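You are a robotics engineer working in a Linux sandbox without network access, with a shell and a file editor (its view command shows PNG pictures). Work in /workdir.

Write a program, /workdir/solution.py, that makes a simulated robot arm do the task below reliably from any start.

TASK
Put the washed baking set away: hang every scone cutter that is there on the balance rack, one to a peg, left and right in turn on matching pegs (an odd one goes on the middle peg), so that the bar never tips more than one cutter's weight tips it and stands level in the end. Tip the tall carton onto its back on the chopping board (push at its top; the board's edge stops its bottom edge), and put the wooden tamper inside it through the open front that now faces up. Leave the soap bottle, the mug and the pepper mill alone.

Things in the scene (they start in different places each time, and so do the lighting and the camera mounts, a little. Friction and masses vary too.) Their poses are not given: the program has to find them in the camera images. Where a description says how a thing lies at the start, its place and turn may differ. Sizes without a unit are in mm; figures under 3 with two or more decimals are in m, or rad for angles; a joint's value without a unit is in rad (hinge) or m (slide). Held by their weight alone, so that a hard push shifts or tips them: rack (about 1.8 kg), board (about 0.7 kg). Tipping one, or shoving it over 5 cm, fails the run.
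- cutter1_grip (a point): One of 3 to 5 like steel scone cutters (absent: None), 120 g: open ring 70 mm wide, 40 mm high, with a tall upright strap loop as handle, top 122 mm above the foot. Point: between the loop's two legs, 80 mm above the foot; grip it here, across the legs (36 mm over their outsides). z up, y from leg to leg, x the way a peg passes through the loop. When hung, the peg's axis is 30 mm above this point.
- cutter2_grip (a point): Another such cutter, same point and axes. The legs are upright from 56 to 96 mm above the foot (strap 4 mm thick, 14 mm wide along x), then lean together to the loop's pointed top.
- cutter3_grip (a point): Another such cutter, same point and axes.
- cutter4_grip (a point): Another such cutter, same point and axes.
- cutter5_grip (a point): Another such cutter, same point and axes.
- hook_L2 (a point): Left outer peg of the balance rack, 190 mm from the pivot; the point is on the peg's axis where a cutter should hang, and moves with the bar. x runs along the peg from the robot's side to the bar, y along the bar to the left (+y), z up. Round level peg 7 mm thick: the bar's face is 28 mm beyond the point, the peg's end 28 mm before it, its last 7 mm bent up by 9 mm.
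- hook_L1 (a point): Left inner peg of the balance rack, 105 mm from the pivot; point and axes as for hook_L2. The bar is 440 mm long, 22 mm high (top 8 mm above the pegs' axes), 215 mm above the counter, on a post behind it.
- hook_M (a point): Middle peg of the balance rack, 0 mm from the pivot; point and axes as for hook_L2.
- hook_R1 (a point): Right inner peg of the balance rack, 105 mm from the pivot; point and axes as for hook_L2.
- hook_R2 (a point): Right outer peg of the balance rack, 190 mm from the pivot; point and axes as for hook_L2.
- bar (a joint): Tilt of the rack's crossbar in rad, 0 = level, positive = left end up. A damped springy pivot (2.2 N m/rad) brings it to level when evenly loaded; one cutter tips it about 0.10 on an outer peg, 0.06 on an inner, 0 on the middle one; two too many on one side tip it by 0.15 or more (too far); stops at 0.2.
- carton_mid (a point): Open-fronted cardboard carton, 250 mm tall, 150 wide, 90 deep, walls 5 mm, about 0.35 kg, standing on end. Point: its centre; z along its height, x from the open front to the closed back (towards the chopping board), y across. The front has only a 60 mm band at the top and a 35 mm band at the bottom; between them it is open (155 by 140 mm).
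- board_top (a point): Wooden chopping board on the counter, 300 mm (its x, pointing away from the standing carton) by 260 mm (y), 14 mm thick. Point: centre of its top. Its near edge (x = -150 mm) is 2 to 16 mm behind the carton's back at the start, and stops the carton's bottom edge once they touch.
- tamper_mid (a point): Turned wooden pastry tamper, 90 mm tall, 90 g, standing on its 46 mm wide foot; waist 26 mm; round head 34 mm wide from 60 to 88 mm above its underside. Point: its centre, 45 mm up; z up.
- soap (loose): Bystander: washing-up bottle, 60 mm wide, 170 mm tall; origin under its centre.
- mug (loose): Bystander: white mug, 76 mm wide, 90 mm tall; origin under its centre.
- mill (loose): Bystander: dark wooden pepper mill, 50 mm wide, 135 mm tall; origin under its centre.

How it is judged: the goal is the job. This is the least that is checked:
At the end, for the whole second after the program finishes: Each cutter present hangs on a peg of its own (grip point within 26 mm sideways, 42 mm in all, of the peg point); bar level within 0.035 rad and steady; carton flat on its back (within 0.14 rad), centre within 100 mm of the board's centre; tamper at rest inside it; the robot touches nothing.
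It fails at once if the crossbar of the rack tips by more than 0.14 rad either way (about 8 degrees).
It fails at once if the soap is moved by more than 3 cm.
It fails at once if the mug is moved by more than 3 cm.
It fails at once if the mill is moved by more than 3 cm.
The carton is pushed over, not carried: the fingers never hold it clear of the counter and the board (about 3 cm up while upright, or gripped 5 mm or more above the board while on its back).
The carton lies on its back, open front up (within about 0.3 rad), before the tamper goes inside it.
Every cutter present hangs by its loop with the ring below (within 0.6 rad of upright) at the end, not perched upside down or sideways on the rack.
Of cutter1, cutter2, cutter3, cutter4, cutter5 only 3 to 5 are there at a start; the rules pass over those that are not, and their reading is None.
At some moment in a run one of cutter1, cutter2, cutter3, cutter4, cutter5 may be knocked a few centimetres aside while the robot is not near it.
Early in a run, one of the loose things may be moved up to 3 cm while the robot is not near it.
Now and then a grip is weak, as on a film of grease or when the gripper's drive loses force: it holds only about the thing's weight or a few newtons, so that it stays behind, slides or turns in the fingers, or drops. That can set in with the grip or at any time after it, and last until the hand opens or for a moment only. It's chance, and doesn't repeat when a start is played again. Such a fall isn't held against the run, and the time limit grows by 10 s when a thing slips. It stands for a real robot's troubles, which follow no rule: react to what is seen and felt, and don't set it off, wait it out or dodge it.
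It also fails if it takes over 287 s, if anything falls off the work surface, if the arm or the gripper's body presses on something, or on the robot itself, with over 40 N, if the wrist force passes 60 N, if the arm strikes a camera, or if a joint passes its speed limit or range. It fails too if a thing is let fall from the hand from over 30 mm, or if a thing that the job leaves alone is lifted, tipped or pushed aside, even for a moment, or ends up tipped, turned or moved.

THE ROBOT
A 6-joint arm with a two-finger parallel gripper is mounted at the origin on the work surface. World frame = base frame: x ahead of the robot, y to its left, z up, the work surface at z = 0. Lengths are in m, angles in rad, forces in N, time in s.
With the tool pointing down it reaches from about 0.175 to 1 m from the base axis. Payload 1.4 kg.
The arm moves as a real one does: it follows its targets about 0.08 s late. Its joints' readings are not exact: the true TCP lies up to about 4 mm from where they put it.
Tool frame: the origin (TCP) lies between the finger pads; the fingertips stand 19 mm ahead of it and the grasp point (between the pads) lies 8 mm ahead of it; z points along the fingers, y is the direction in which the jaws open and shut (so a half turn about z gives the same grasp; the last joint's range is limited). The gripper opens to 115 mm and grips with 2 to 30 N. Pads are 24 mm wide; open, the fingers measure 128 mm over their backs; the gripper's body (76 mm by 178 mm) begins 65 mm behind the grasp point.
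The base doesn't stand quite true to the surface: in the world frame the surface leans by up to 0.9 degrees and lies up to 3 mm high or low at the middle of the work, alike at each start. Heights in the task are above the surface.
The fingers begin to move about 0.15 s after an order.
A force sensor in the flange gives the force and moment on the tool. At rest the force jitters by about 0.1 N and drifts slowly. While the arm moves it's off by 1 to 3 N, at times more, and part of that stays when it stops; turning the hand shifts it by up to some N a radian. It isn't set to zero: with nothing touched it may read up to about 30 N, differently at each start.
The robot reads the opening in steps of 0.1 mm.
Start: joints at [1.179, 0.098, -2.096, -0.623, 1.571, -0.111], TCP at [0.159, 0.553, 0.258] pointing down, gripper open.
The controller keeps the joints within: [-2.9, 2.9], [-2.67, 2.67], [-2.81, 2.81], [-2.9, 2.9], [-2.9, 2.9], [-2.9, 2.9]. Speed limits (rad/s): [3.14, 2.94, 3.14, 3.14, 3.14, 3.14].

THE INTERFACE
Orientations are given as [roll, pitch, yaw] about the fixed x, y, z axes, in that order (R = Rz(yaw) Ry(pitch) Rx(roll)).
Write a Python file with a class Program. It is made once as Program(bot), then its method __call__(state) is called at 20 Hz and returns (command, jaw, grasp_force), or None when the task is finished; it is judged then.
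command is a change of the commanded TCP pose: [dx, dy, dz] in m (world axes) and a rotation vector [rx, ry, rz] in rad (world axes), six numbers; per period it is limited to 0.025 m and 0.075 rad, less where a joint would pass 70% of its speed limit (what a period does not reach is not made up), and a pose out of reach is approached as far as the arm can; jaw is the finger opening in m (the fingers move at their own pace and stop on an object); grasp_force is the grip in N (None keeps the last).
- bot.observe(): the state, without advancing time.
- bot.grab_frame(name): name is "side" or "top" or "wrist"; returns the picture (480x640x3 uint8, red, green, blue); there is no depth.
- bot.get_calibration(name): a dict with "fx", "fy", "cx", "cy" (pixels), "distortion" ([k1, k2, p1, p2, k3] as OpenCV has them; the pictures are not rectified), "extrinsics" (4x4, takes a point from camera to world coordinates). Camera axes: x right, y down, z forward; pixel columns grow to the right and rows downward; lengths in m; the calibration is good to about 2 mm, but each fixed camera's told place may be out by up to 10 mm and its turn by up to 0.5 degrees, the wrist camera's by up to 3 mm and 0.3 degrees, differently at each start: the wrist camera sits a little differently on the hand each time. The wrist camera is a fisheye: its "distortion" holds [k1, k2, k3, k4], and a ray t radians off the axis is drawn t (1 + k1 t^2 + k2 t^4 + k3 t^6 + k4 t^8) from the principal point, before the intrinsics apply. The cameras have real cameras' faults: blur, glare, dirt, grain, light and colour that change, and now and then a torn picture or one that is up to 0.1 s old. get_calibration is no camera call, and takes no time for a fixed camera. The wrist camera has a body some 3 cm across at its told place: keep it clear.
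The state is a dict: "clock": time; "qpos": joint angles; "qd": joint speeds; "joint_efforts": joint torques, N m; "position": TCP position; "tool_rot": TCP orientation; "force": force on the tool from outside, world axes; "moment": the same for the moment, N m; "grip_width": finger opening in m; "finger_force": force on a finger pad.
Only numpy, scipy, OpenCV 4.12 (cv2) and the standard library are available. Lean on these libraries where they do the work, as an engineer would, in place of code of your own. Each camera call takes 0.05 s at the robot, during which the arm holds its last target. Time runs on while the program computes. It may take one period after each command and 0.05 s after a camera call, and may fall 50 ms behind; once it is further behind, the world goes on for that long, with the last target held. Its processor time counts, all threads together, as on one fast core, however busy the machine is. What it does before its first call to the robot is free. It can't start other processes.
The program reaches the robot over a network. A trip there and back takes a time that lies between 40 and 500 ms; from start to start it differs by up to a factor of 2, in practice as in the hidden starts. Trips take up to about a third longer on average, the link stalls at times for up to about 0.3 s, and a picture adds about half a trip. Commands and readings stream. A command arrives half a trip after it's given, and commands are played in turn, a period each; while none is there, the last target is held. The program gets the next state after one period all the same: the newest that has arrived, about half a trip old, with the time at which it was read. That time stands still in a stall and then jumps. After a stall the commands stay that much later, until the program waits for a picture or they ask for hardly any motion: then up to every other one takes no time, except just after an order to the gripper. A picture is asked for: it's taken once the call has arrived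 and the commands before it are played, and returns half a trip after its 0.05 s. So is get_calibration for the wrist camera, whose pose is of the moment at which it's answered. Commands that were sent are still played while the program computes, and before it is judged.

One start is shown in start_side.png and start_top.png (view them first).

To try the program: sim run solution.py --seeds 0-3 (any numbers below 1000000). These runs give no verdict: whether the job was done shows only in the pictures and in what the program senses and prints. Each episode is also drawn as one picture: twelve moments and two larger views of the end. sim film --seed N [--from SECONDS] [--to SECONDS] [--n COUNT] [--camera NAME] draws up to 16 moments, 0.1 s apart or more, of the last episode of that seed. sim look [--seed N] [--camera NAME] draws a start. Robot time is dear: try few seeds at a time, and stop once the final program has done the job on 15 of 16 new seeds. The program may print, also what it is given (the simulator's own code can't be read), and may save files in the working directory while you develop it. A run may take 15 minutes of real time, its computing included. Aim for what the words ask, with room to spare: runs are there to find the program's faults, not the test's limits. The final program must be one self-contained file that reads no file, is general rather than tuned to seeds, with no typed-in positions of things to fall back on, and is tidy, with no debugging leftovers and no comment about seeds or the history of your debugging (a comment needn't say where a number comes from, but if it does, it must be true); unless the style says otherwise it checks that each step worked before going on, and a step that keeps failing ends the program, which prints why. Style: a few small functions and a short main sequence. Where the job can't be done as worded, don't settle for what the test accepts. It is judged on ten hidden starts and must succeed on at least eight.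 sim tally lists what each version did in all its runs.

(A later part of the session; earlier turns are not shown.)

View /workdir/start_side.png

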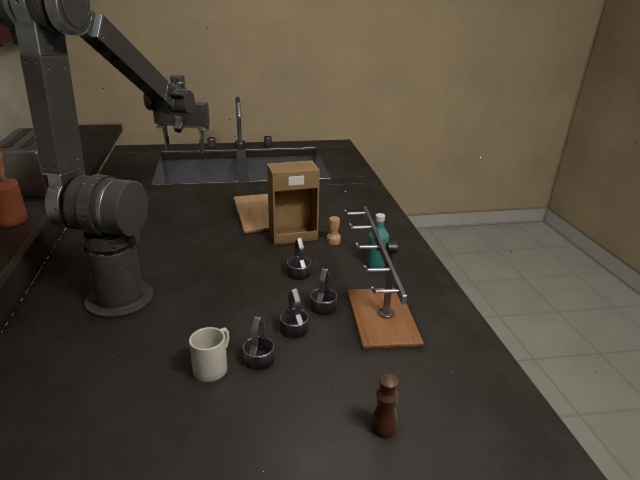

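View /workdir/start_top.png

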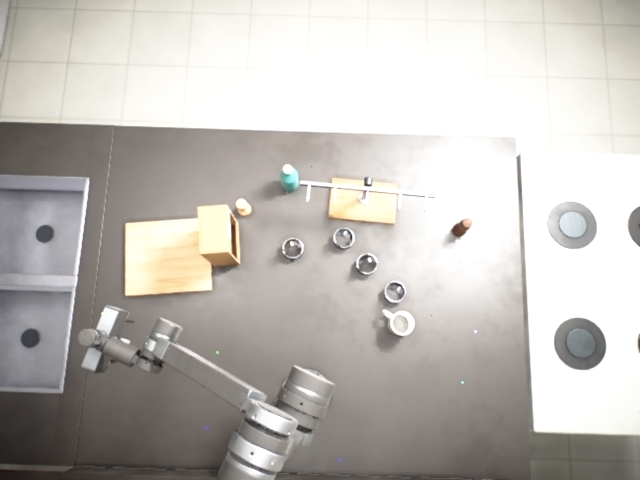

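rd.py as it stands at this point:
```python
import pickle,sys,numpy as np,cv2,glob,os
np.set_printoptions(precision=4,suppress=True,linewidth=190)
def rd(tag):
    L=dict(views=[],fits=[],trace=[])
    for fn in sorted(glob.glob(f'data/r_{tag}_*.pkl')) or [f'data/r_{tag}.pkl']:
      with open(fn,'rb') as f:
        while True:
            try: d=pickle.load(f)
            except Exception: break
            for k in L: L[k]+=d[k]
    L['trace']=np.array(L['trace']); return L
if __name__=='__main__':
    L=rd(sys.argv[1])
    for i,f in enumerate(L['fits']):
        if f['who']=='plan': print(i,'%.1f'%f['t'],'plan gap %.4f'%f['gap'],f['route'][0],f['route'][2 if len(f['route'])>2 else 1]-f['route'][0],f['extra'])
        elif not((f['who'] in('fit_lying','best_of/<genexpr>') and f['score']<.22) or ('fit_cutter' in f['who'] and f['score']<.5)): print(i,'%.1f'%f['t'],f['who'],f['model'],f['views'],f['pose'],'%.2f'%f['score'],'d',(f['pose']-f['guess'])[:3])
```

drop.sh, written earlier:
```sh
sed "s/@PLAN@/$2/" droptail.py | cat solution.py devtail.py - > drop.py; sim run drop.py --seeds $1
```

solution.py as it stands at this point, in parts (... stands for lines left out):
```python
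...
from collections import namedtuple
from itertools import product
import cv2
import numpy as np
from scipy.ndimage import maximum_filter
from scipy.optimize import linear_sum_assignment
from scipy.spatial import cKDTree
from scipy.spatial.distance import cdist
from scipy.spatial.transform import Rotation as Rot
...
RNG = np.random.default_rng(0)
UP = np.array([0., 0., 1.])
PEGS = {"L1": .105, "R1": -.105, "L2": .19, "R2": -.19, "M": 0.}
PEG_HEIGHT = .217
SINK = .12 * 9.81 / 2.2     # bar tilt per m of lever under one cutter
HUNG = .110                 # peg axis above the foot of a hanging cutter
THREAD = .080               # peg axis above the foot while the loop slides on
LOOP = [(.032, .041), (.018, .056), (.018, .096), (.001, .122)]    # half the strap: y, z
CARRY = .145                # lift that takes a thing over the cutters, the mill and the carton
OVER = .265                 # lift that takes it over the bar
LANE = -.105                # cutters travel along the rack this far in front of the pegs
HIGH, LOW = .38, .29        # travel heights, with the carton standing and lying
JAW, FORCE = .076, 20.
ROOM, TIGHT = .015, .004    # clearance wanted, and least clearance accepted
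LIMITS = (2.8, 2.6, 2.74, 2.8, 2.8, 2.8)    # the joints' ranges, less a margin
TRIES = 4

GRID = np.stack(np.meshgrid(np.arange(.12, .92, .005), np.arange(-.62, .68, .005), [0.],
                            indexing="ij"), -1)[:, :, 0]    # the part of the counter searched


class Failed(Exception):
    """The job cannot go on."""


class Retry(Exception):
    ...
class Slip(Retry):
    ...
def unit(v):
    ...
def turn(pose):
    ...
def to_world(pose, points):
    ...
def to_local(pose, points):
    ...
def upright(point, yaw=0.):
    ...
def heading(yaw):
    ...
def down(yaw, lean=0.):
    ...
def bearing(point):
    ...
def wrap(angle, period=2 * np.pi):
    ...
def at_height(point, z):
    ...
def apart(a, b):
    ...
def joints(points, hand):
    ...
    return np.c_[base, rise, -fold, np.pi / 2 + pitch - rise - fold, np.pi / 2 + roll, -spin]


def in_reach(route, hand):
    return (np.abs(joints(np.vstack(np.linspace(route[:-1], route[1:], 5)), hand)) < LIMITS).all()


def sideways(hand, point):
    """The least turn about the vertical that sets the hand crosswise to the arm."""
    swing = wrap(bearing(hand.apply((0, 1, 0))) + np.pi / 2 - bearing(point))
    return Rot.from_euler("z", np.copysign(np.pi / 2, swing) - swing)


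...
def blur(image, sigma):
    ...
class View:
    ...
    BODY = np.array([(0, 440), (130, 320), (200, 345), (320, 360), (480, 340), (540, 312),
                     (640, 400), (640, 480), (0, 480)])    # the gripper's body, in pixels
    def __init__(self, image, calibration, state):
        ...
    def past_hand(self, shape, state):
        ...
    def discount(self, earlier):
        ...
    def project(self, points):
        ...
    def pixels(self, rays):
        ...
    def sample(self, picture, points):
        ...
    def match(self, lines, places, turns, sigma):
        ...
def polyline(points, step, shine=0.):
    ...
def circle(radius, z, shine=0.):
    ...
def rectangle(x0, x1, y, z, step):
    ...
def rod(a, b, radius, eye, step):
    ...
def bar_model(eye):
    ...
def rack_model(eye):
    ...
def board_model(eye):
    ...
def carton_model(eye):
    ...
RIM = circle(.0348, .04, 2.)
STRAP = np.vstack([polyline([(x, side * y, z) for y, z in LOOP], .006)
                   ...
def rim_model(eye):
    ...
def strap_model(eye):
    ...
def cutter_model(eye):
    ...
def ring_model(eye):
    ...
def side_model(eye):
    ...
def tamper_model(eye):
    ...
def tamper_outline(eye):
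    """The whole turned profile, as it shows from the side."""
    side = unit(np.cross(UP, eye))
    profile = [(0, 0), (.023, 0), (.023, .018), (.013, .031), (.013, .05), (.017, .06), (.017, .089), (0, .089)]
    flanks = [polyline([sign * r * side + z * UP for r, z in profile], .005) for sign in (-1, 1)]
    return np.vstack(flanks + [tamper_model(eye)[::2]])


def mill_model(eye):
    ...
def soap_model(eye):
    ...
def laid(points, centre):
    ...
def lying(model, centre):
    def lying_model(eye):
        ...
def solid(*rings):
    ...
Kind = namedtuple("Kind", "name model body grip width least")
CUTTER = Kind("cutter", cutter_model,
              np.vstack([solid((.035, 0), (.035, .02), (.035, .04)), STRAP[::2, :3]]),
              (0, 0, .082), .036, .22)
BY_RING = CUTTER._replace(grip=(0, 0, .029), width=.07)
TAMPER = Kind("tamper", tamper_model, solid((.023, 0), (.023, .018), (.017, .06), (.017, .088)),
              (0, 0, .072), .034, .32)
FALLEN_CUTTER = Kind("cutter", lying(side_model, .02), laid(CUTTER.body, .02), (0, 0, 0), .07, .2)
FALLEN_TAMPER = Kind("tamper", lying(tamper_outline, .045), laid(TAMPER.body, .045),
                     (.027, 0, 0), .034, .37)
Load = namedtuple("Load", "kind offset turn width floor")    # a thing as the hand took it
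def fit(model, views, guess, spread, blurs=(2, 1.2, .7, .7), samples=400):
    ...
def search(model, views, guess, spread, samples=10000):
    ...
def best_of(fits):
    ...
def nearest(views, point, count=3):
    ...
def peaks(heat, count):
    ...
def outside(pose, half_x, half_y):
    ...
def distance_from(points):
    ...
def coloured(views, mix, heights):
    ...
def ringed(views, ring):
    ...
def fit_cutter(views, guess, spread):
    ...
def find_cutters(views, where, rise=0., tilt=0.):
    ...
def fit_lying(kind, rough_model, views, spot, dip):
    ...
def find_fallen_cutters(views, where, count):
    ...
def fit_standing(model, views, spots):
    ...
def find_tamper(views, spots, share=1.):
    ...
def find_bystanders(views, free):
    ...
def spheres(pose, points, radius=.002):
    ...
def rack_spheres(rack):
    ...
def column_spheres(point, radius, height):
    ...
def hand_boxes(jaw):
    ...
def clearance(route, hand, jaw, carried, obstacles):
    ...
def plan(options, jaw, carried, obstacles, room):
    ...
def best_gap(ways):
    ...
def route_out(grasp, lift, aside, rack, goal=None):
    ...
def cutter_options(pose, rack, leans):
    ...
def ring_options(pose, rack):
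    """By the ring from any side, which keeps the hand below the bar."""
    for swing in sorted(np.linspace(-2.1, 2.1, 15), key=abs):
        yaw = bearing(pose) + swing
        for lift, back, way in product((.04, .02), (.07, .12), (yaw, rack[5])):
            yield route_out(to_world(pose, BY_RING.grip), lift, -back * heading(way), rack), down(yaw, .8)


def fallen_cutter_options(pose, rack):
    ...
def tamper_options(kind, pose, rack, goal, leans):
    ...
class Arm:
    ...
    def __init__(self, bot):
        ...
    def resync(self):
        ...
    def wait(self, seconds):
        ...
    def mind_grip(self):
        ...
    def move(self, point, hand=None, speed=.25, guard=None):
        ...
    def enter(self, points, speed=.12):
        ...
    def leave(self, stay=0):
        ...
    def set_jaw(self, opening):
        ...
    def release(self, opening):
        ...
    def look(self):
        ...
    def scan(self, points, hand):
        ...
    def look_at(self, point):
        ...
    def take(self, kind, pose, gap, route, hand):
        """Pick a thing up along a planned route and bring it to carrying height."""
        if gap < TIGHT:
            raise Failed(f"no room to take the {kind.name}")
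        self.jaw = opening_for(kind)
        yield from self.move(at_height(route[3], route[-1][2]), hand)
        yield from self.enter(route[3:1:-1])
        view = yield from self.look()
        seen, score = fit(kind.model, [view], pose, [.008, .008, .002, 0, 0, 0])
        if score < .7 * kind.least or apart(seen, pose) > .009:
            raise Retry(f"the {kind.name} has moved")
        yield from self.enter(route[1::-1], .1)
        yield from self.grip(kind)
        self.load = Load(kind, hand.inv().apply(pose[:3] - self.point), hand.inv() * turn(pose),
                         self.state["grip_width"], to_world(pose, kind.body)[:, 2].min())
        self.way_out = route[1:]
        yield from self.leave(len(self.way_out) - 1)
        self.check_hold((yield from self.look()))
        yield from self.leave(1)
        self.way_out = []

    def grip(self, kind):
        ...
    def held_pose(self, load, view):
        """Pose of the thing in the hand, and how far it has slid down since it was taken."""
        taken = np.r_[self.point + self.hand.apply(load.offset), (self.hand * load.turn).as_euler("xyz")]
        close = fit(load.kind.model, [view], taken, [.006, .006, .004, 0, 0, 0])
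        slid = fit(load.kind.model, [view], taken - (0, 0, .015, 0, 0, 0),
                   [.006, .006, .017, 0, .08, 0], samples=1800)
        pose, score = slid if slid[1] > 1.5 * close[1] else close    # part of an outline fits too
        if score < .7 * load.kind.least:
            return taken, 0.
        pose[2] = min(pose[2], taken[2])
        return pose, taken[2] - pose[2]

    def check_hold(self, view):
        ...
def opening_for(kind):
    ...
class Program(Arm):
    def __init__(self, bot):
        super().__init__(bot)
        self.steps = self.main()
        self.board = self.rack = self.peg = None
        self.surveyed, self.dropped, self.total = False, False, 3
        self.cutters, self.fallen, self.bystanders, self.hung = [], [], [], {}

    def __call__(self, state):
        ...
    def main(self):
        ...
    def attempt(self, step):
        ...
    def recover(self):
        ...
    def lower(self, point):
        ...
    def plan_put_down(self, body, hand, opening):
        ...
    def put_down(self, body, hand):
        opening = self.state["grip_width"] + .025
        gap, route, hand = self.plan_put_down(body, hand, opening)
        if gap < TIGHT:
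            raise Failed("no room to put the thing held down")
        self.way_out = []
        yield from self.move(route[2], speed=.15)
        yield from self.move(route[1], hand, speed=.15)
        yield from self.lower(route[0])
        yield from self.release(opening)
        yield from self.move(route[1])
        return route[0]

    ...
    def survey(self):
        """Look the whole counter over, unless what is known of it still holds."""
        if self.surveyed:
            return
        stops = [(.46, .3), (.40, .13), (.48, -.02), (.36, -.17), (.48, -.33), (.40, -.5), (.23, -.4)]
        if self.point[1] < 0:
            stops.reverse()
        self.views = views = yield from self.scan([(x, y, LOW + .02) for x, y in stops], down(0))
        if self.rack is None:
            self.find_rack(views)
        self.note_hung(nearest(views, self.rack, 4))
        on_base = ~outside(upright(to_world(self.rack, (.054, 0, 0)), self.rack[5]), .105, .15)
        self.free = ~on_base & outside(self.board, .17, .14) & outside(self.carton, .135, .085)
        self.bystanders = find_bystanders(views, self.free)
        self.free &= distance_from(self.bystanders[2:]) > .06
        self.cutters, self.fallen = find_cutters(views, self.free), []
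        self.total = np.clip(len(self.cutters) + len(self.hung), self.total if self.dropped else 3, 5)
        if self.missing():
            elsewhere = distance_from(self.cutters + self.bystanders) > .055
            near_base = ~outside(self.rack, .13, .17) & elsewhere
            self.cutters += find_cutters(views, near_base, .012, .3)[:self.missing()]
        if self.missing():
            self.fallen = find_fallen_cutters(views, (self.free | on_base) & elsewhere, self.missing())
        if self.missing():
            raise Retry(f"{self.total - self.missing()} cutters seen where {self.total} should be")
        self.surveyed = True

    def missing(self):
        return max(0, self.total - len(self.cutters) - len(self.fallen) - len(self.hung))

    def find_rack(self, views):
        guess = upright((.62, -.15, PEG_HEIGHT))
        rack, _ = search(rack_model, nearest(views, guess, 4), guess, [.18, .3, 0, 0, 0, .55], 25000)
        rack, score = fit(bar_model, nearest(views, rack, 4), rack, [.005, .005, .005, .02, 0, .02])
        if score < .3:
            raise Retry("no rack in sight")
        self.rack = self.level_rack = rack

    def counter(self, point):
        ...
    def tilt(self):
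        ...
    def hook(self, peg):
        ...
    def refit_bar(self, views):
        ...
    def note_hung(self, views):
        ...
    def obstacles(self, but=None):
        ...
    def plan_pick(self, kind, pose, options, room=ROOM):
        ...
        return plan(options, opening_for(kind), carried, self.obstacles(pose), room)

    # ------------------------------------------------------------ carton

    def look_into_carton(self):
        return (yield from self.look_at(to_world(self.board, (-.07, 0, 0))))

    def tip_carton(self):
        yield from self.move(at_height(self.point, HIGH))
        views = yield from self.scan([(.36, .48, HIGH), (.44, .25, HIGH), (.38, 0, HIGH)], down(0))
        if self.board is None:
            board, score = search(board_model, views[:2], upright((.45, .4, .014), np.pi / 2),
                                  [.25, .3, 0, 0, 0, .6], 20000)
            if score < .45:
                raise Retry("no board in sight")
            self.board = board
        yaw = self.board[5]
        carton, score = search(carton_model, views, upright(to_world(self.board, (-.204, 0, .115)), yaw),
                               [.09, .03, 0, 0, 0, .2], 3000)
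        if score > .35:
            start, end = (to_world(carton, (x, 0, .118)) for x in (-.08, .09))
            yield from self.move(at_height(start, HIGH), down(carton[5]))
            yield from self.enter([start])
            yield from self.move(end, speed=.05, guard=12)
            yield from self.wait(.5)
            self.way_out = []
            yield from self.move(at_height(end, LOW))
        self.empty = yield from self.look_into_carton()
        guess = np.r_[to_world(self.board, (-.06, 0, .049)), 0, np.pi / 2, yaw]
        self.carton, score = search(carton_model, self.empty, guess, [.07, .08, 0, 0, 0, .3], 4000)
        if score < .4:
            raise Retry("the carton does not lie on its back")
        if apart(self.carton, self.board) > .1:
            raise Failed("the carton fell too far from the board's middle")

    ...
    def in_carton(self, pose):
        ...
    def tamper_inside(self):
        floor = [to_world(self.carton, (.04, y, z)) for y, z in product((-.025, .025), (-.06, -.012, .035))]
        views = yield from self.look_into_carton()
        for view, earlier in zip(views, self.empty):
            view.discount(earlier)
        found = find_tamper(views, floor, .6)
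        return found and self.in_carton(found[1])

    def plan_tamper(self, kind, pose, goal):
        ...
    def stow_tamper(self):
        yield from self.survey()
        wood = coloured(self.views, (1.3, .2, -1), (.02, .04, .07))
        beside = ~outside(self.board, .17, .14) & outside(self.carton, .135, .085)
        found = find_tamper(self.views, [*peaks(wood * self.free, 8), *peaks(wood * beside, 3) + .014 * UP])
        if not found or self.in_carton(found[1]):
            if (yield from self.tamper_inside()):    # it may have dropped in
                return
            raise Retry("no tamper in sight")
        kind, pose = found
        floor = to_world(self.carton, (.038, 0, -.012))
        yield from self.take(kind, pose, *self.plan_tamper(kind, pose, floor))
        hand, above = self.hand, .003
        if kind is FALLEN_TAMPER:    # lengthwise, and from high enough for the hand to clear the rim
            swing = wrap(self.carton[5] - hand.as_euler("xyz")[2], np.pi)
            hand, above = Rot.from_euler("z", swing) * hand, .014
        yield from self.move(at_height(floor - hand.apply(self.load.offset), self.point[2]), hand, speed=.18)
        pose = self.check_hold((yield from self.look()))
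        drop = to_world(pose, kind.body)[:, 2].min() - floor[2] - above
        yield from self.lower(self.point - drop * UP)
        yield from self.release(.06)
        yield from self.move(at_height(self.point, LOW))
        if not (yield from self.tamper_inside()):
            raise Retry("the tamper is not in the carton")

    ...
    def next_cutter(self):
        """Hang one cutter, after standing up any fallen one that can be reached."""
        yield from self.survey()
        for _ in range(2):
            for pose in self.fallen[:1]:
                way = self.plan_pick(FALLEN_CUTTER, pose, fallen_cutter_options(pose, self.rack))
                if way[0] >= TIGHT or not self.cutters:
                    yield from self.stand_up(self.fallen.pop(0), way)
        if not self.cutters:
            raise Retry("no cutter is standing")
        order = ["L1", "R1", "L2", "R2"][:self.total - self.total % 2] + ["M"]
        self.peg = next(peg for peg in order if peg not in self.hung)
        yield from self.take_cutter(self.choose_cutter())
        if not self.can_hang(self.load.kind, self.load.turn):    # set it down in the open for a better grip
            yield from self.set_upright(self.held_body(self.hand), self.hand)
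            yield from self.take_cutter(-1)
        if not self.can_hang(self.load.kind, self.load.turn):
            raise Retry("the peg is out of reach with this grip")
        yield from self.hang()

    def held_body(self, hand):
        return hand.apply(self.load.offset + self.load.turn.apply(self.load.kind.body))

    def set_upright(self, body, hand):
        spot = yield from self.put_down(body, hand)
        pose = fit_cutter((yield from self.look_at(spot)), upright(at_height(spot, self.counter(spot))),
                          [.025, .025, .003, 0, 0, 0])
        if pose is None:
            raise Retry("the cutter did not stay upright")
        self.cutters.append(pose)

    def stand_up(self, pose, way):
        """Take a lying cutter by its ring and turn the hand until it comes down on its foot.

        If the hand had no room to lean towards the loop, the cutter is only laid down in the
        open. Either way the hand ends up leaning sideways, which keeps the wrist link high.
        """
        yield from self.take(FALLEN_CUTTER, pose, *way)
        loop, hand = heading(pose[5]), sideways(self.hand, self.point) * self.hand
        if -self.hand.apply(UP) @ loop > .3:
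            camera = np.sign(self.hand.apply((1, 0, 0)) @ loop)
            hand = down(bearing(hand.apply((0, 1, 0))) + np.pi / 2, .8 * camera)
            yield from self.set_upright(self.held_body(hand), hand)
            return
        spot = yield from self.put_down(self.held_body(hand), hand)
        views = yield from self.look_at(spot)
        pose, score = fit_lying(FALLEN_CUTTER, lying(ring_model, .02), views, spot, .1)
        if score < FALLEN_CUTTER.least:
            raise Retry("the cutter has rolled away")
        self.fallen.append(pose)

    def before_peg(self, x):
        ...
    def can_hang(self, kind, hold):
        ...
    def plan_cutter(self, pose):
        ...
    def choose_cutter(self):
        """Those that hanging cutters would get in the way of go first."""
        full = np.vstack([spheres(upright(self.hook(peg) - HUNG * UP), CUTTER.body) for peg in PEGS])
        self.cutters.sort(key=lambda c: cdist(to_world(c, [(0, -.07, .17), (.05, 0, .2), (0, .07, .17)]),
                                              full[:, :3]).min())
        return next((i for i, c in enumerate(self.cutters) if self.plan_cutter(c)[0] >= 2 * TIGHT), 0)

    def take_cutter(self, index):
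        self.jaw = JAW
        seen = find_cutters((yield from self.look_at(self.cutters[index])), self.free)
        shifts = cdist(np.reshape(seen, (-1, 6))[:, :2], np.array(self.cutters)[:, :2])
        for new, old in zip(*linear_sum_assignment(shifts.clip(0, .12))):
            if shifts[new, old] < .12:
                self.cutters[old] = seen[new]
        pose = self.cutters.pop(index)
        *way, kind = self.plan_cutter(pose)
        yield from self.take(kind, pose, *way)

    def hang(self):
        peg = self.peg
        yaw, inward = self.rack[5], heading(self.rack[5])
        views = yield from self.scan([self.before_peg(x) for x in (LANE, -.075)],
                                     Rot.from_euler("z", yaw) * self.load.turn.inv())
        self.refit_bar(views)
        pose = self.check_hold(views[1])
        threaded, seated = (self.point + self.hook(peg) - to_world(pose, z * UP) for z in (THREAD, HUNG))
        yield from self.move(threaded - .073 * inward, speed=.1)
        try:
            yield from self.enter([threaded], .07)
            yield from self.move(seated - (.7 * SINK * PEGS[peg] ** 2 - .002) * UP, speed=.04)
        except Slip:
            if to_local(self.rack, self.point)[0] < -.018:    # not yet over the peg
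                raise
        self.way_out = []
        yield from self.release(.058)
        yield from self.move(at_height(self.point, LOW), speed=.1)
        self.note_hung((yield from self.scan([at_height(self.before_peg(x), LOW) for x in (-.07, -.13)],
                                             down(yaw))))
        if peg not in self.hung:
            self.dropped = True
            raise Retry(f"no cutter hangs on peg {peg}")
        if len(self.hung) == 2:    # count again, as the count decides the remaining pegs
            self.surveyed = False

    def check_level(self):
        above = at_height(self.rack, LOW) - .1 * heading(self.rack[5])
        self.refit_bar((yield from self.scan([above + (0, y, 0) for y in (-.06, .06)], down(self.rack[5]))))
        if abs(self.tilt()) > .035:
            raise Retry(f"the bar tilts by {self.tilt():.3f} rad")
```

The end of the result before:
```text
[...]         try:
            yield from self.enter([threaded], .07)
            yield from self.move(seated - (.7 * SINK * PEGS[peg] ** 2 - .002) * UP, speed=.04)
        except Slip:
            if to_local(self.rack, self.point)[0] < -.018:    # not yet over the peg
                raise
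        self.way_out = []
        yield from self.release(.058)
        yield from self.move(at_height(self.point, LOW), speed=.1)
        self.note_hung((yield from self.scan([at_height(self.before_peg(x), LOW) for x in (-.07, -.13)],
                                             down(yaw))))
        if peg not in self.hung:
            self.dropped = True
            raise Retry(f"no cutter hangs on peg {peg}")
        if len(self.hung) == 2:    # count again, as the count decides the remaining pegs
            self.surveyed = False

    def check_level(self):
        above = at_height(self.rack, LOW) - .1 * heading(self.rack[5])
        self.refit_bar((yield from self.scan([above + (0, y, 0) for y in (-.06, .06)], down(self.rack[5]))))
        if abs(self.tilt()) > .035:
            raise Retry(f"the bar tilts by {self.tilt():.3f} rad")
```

```bash
cd /workdir && python3 - <<'E'
s=open('solution.py').read()
def rep(a,b):
    global s
    assert s.count(a)==1,(s.count(a),a)
    s=s.replace(a,b)
def between(a,b,new):
    global s
    i=s.index(a);j=s.index(b,i)
    s=s[:i]+new+s[j:]
rep('''        self.surveyed, self.dropped, self.total = False, False, 3
''','''        self.surveyed = self.dropped = False
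        self.total, self.last_count = 3, None
''')
between('''        on_base = ~outside(upright(to_world(self.rack, (.054''','''    def missing(self)''','''        on_base = ~outside(upright(to_world(self.rack, (.054, 0, 0)), self.rack[5]), .105, .15)
        self.free = ~on_base & outside(self.board, .17, .14) & outside(self.carton, .135, .085)
        self.bystanders = find_bystanders(views, self.free)
        self.free &= distance_from(self.bystanders[2:]) > .06
        self.count_cutters(views, on_base)
        self.surveyed = True

    def count_cutters(self, views, on_base):
        """Account for every cutter; fewer than before is believed only if seen twice."""
        self.cutters, self.fallen = find_cutters(views, self.free), []
        count = len(self.cutters) + len(self.hung)
        if count > self.total or (count == self.last_count and not self.dropped):
            self.total = np.clip(count, 3, 5)
        self.last_count = count
        elsewhere = distance_from(self.cutters + self.bystanders) > .055
        if self.missing():
            near_base = ~outside(self.rack, .13, .17) & elsewhere
            self.cutters += find_cutters(views, near_base, .012, .3)[:self.missing()]
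        if self.missing() and self.dropped:
            where = (self.free | on_base) & elsewhere
            self.fallen = find_fallen_cutters(views, where, self.missing())
        if self.missing():
            raise Retry(f"{self.total - self.missing()} cutters seen where {self.total} should be")

''')
rep('''        if self.missing() and self.dropped:
''','''        if self.missing():
''')
rep('''    profile = [(0, 0), (.023, 0), (.023, .018), (.013, .031), (.013, .05), (.017, .06), (.017, .089), (0, .089)]''',
'''    profile = [(0, 0), (.023, 0), (.023, .018), (.013, .031), (.013, .05), (.017, .06),
               (.017, .089), (0, .089)]''')
rep('''            yield route_out(to_world(pose, BY_RING.grip), lift, -back * heading(way), rack), down(yaw, .8)''',
'''            yield route_out(grasp, lift, -back * heading(way), rack), down(yaw, .8)''')
rep('''    for swing in sorted(np.linspace(-2.1''','''    grasp = to_world(pose, BY_RING.grip)
    for swing in sorted(np.linspace(-2.1''')
rep('''        taken = np.r_[self.point + self.hand.apply(load.offset), (self.hand * load.turn).as_euler("xyz")]''',
'''        taken = np.r_[self.point + self.hand.apply(load.offset),
                      (self.hand * load.turn).as_euler("xyz")]''')
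rep('''        carton, score = search(carton_model, views, upright(to_world(self.board, (-.204, 0, .115)), yaw),
                               [.09, .03, 0, 0, 0, .2], 3000)
        if score > .35:
            start, end = (to_world(carton, (x, 0, .118)) for x in (-.08, .09))
            yield from self.move(at_height(start, HIGH), down(carton[5]))
            yield from self.enter([start])
            yield from self.move(end, speed=.05, guard=12)
            yield from self.wait(.5)
            self.way_out = []
            yield from self.move(at_height(end, LOW))
''','''        guess = upright(to_world(self.board, (-.204, 0, .115)), yaw)
        standing, score = search(carton_model, views, guess, [.09, .03, 0, 0, 0, .2], 3000)
        if score > .35:
            yield from self.push_over(standing)
''')
rep('''    def tip_carton(self):''','''    def push_over(self, carton):
        start, end = (to_world(carton, (x, 0, .118)) for x in (-.08, .09))
        yield from self.move(at_height(start, HIGH), down(carton[5]))
        yield from self.enter([start])
        yield from self.move(end, speed=.05, guard=12)
        yield from self.wait(.5)
        self.way_out = []
        yield from self.move(at_height(end, LOW))

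    def tip_carton(self):''')
rep('''        floor = [to_world(self.carton, (.04, y, z)) for y, z in product((-.025, .025), (-.06, -.012, .035))]''',
'''        floor = to_world(self.carton, list(product([.04], (-.025, .025), (-.06, -.012, .035))))''')
rep('''        found = find_tamper(self.views, [*peaks(wood * self.free, 8), *peaks(wood * beside, 3) + .014 * UP])''',
'''        spots = [*peaks(wood * self.free, 8), *peaks(wood * beside, 3) + .014 * UP]
        found = find_tamper(self.views, spots)''')
rep('''        yield from self.move(at_height(floor - hand.apply(self.load.offset), self.point[2]), hand, speed=.18)''',
'''        over = at_height(floor - hand.apply(self.load.offset), self.point[2])
        yield from self.move(over, hand, speed=.18)''')
rep('''        if not self.can_hang(self.load.kind, self.load.turn):    # set it down in the open for a better grip
            yield from self.set_upright(self.held_body(self.hand), self.hand)
''','''        if not self.can_hang(self.load.kind, self.load.turn):
            yield from self.set_upright(self.hand)    # in the open, for a better grip
''')
rep('''    def set_upright(self, body, hand):
        spot = yield from self.put_down(body, hand)
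        pose = fit_cutter((yield from self.look_at(spot)), upright(at_height(spot, self.counter(spot))),
                          [.025, .025, .003, 0, 0, 0])
''','''    def set_upright(self, hand):
        spot = yield from self.put_down(self.held_body(hand), hand)
        guess = upright(at_height(spot, self.counter(spot)))
        pose = fit_cutter((yield from self.look_at(spot)), guess, [.025, .025, .003, 0, 0, 0])
''')
rep('''            hand = down(bearing(hand.apply((0, 1, 0))) + np.pi / 2, .8 * camera)
            yield from self.set_upright(self.held_body(hand), hand)
''','''            yield from self.set_upright(down(facing(hand), .8 * camera))
''')
rep('''def sideways(hand, point):''','''def facing(hand):
    """The hand's yaw, as down() takes it."""
    return bearing(hand.apply((0, 1, 0))) + np.pi / 2


def sideways(hand, point):''')
rep('''wrap(bearing(hand.apply((0, 1, 0))) + np.pi / 2 - bearing(point))''','''wrap(facing(hand) - bearing(point))''')
rep('''hand.as_euler("xyz")[2], np.pi)''','''facing(hand), np.pi)''')
rep('''        self.cutters.sort(key=lambda c: cdist(to_world(c, [(0, -.07, .17), (.05, 0, .2), (0, .07, .17)]),
                                              full[:, :3]).min())
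''','''        hand = [(0, -.07, .17), (.05, 0, .2), (0, .07, .17)]    # the body's ends and the camera
        self.cutters.sort(key=lambda c: cdist(to_world(c, hand), full[:, :3]).min())
''')
between('    def hang(self):','        self.way_out = []\n        yield from self.release(.058)','''    def hang(self):
        """Slide the loop on, lower it until the peg bears most of the weight, let go and look."""
        peg, yaw = self.peg, self.rack[5]
        views = yield from self.scan([self.before_peg(x) for x in (LANE, -.075)],
                                     Rot.from_euler("z", yaw) * self.load.turn.inv())
        self.refit_bar(views)
        pose = self.check_hold(views[1])
        threaded, seated = self.point + self.hook(peg) - to_world(pose, [THREAD * UP, HUNG * UP])
        yield from self.move(threaded - .073 * heading(yaw), speed=.1)
        try:
            yield from self.enter([threaded], .07)
            yield from self.move(seated - (.7 * SINK * PEGS[peg] ** 2 - .002) * UP, speed=.04)
        except Slip:
            if to_local(self.rack, self.point)[0] < -.018:    # not yet over the peg
                raise
''')
rep('''        self.note_hung((yield from self.scan([at_height(self.before_peg(x), LOW) for x in (-.07, -.13)],
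                                             down(yaw))))
''','''        stops = [at_height(self.before_peg(x), LOW) for x in (-.07, -.13)]
        self.note_hung((yield from self.scan(stops, down(yaw))))
''')
rep('''        self.refit_bar((yield from self.scan([above + (0, y, 0) for y in (-.06, .06)], down(self.rack[5]))))''',
'''        stops = [above + (0, y, 0) for y in (-.06, .06)]
        self.refit_bar((yield from self.scan(stops, down(self.rack[5]))))''')
rep('''        guess = upright((.62, -.15, PEG_HEIGHT))
        rack, _ = search(rack_model, nearest(views, guess, 4), guess, [.18, .3, 0, 0, 0, .55], 25000)''',
'''        rack, _ = search(rack_model, nearest(views, RACK_AREA[0], 4), *RACK_AREA, 25000)''')
rep('''search(board_model, views[:2], upright((.45, .4, .014), np.pi / 2),
                                  [.25, .3, 0, 0, 0, .6], 20000)''','''search(board_model, views[:2], *BOARD_AREA, 20000)''')
rep('''GRID = np.stack(np.meshgrid(np.arange(.12, .92, .005), np.arange(-.62, .68, .005), [0.],
                            indexing="ij"), -1)[:, :, 0]    # the part of the counter searched
''','''# Where to search: the counter as a grid, and the middle and half range of two poses.
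GRID = np.stack(np.meshgrid(np.arange(.12, .92, .005), np.arange(-.62, .68, .005), [0.],
                            indexing="ij"), -1)[:, :, 0]
RACK_AREA = np.array([(.62, -.15, PEG_HEIGHT, 0, 0, 0), (.18, .3, 0, 0, 0, .55)])
BOARD_AREA = np.array([(.45, .4, .014, 0, 0, np.pi / 2), (.25, .3, 0, 0, 0, .6)])
''')
rep('''    def take_cutter(self, index):
''','''    def take_cutter(self, index):
        """Look again first, since a cutter may have been knocked aside."""
''')
open('solution.py','w').write(s)
E
awk 'length>104{print FILENAME":"FNR": "length}' solution.py; python3 -m pyflakes solution.py 2>&1 | head; wc -l solution.py; time bash drop.sh 3 "{2: 3.8}"
```

```text
1140 solution.py
seed 3: ran (163.64 s, 7.08 s of it while the program computed)
  peaks (forces smoothed over 0.04 s; joint_speed as a share of its limit): {'wrist_N': 2.72, 'joint_speed': 0.45}
  printed:
    tag 14870184
    DROP cutter 66.1333 [ 0.5338 -0.0005  0.2355]
    next_cutter, 67 s: the cutter slipped
    Done: carton tipped, tamper inside, cutters on L1 R1 M
seed 3 drawn, picture: /workdir/pics/film_37_3.png
1 run

real	2m22.650s
user	0m0.039s
sys	0m0.004s
```

View /workdir/pics/film_37_3.png

```bash
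cd /workdir && python3 rd.py 14870184 | grep -E "plan|take|note_hung|set_upright|lying" | head -50
```

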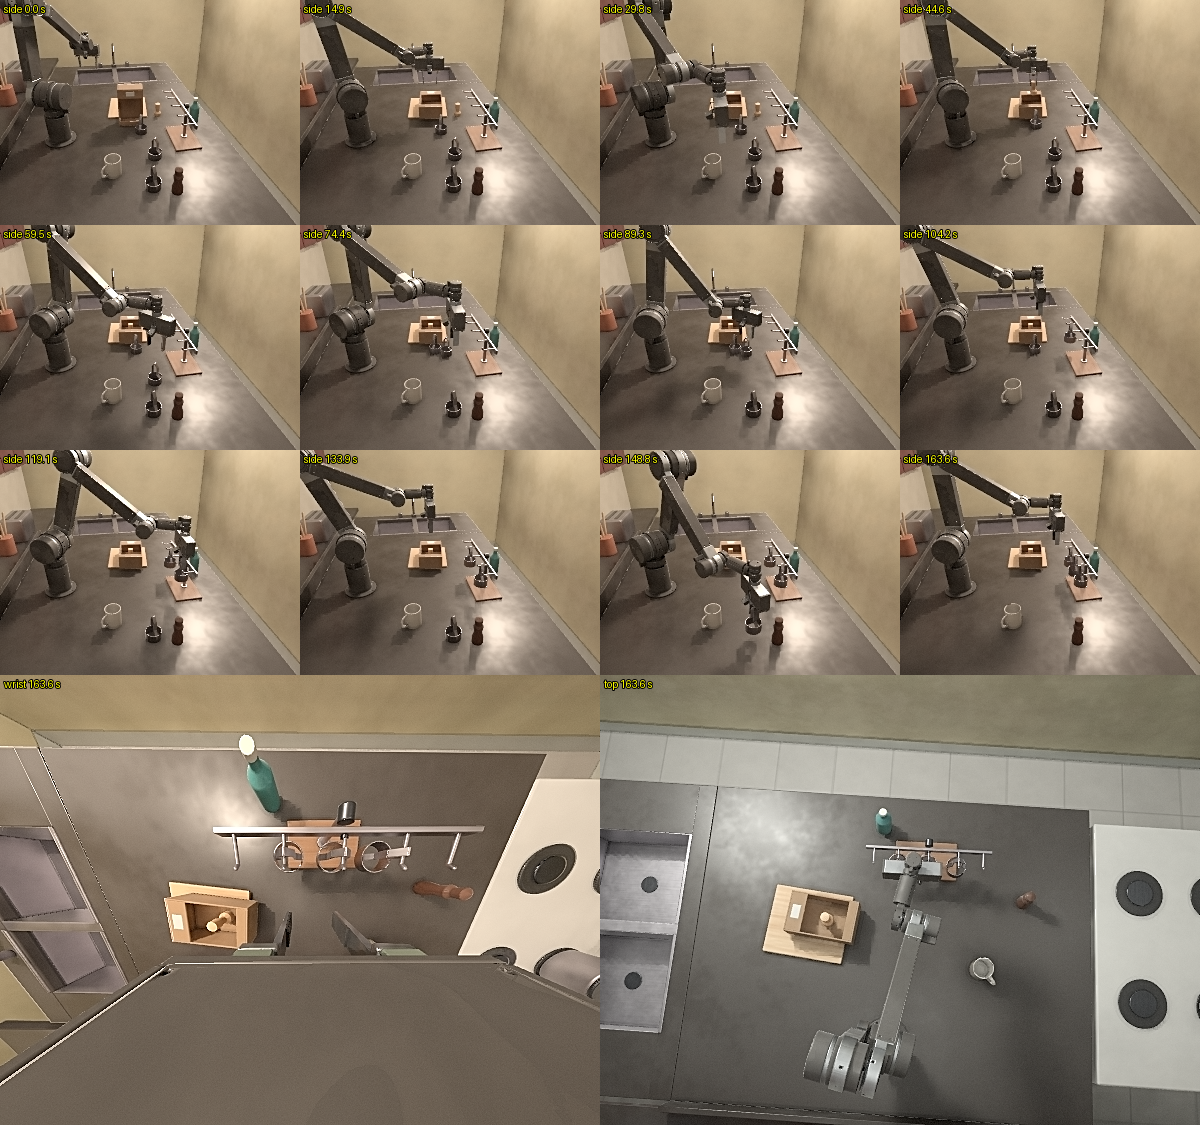

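```text
9 31.0 note_hung/refit_bar bar_model [7, 8, 9, 6] [ 0.6428 -0.105   0.218  -0.0114  0.      0.0144] 0.55 d [0. 0. 0.]
35 31.0 plan gap 0.0300 [0.6081 0.1885 0.0708] [0.   0.   0.05] [-3.1416  0.      1.5006]
36 39.2 take tamper_model [12] [0.6064 0.1858 0.0011 0.     0.     0.    ] 0.80 d [-0.0017 -0.0027  0.0024]
47 53.1 plan gap 0.0150 [ 0.5019 -0.2457  0.0841] [0.   0.   0.05] [3.1416 0.     0.6996]
55 57.0 plan gap 0.0150 [ 0.5023 -0.2458  0.0835] [0.   0.   0.05] [3.1416 0.     0.726 ]
56 60.8 take cutter_model [19] [ 0.5014 -0.2469  0.0019  0.      0.      0.726 ] 0.57 d [-0.0009 -0.0012  0.0005]
59 81.7 note_hung/refit_bar bar_model [26, 25, 24, 27] [ 0.6423 -0.1055  0.2187 -0.0082  0.      0.0144] 0.55 d [-0.0005 -0.0005  0.0007]
60 81.7 note_hung rim_model [26, 27] [ 0.6334 -0.0124  0.1122  0.      0.      0.0144] 0.23 d [-0.0054 -0.0119  0.0044]
75 81.7 plan gap 0.0150 [0.5041 0.0266 0.0801] [0.   0.   0.05] [3.1416 0.     0.8316]
83 86.0 plan gap 0.0150 [0.5041 0.0265 0.0815] [0.   0.   0.05] [3.1416 0.     0.8316]
84 89.9 take cutter_model [31] [0.5036 0.0247 0.001  0.     0.     0.8316] 0.58 d [-0.0005 -0.0018  0.0015]
90 103.6 note_hung/refit_bar bar_model [35, 36] [ 0.6421 -0.1053  0.2181 -0.0644  0.      0.0161] 0.64 d [-0.0003 -0.0002 -0.0011]
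91 103.6 note_hung rim_model [35, 36] [ 0.6398 -0.001   0.104   0.      0.      0.0161] 1.22 d [ 0.0014 -0.0005  0.0027]
92 103.6 plan gap 0.0150 [0.4386 0.0691 0.0802] [0.   0.   0.05] [ 3.1416  0.     -0.5412]
100 106.6 plan gap 0.0150 [0.4393 0.0693 0.0808] [0.   0.   0.05] [ 3.1416  0.     -0.5148]
101 110.1 take cutter_model [39] [ 0.4391  0.0688  0.0009  0.      0.     -0.5148] 0.66 d [-0.0002 -0.0006  0.0021]
107 124.0 note_hung/refit_bar bar_model [43, 44] [ 0.6415 -0.106   0.2177 -0.0026  0.      0.0188] 0.60 d [-0.0002 -0.     -0.0009]
108 124.0 note_hung rim_model [43, 44] [ 0.6425 -0.2104  0.1087  0.      0.      0.0188] 1.32 d [0.001  0.0006 0.0007]
109 136.4 note_hung/refit_bar bar_model [49, 48, 47, 50] [ 0.6417 -0.105   0.2199 -0.0108  0.      0.0122] 0.47 d [0.0002 0.001  0.0022]
124 136.4 plan gap 0.0150 [ 0.4546 -0.4478  0.0862] [0.   0.   0.05] [3.1416 0.     0.2244]
131 142.5 plan gap 0.0150 [ 0.4546 -0.4475  0.0852] [0.   0.   0.05] [3.1416 0.     0.2508]
132 145.6 take cutter_model [54] [ 0.4541 -0.4478  0.0041  0.      0.      0.2508] 0.58 d [-0.0005 -0.0003  0.0009]
138 159.6 note_hung/refit_bar bar_model [58, 59] [ 0.6417 -0.1055  0.218  -0.0088  0.      0.0172] 0.58 d [-0.0001  0.0013 -0.002 ]
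139 159.6 note_hung rim_model [58, 59] [ 0.6404 -0.1056  0.1078  0.      0.      0.0172] 1.17 d [ 0.0007 -0.0001 -0.0001]
```

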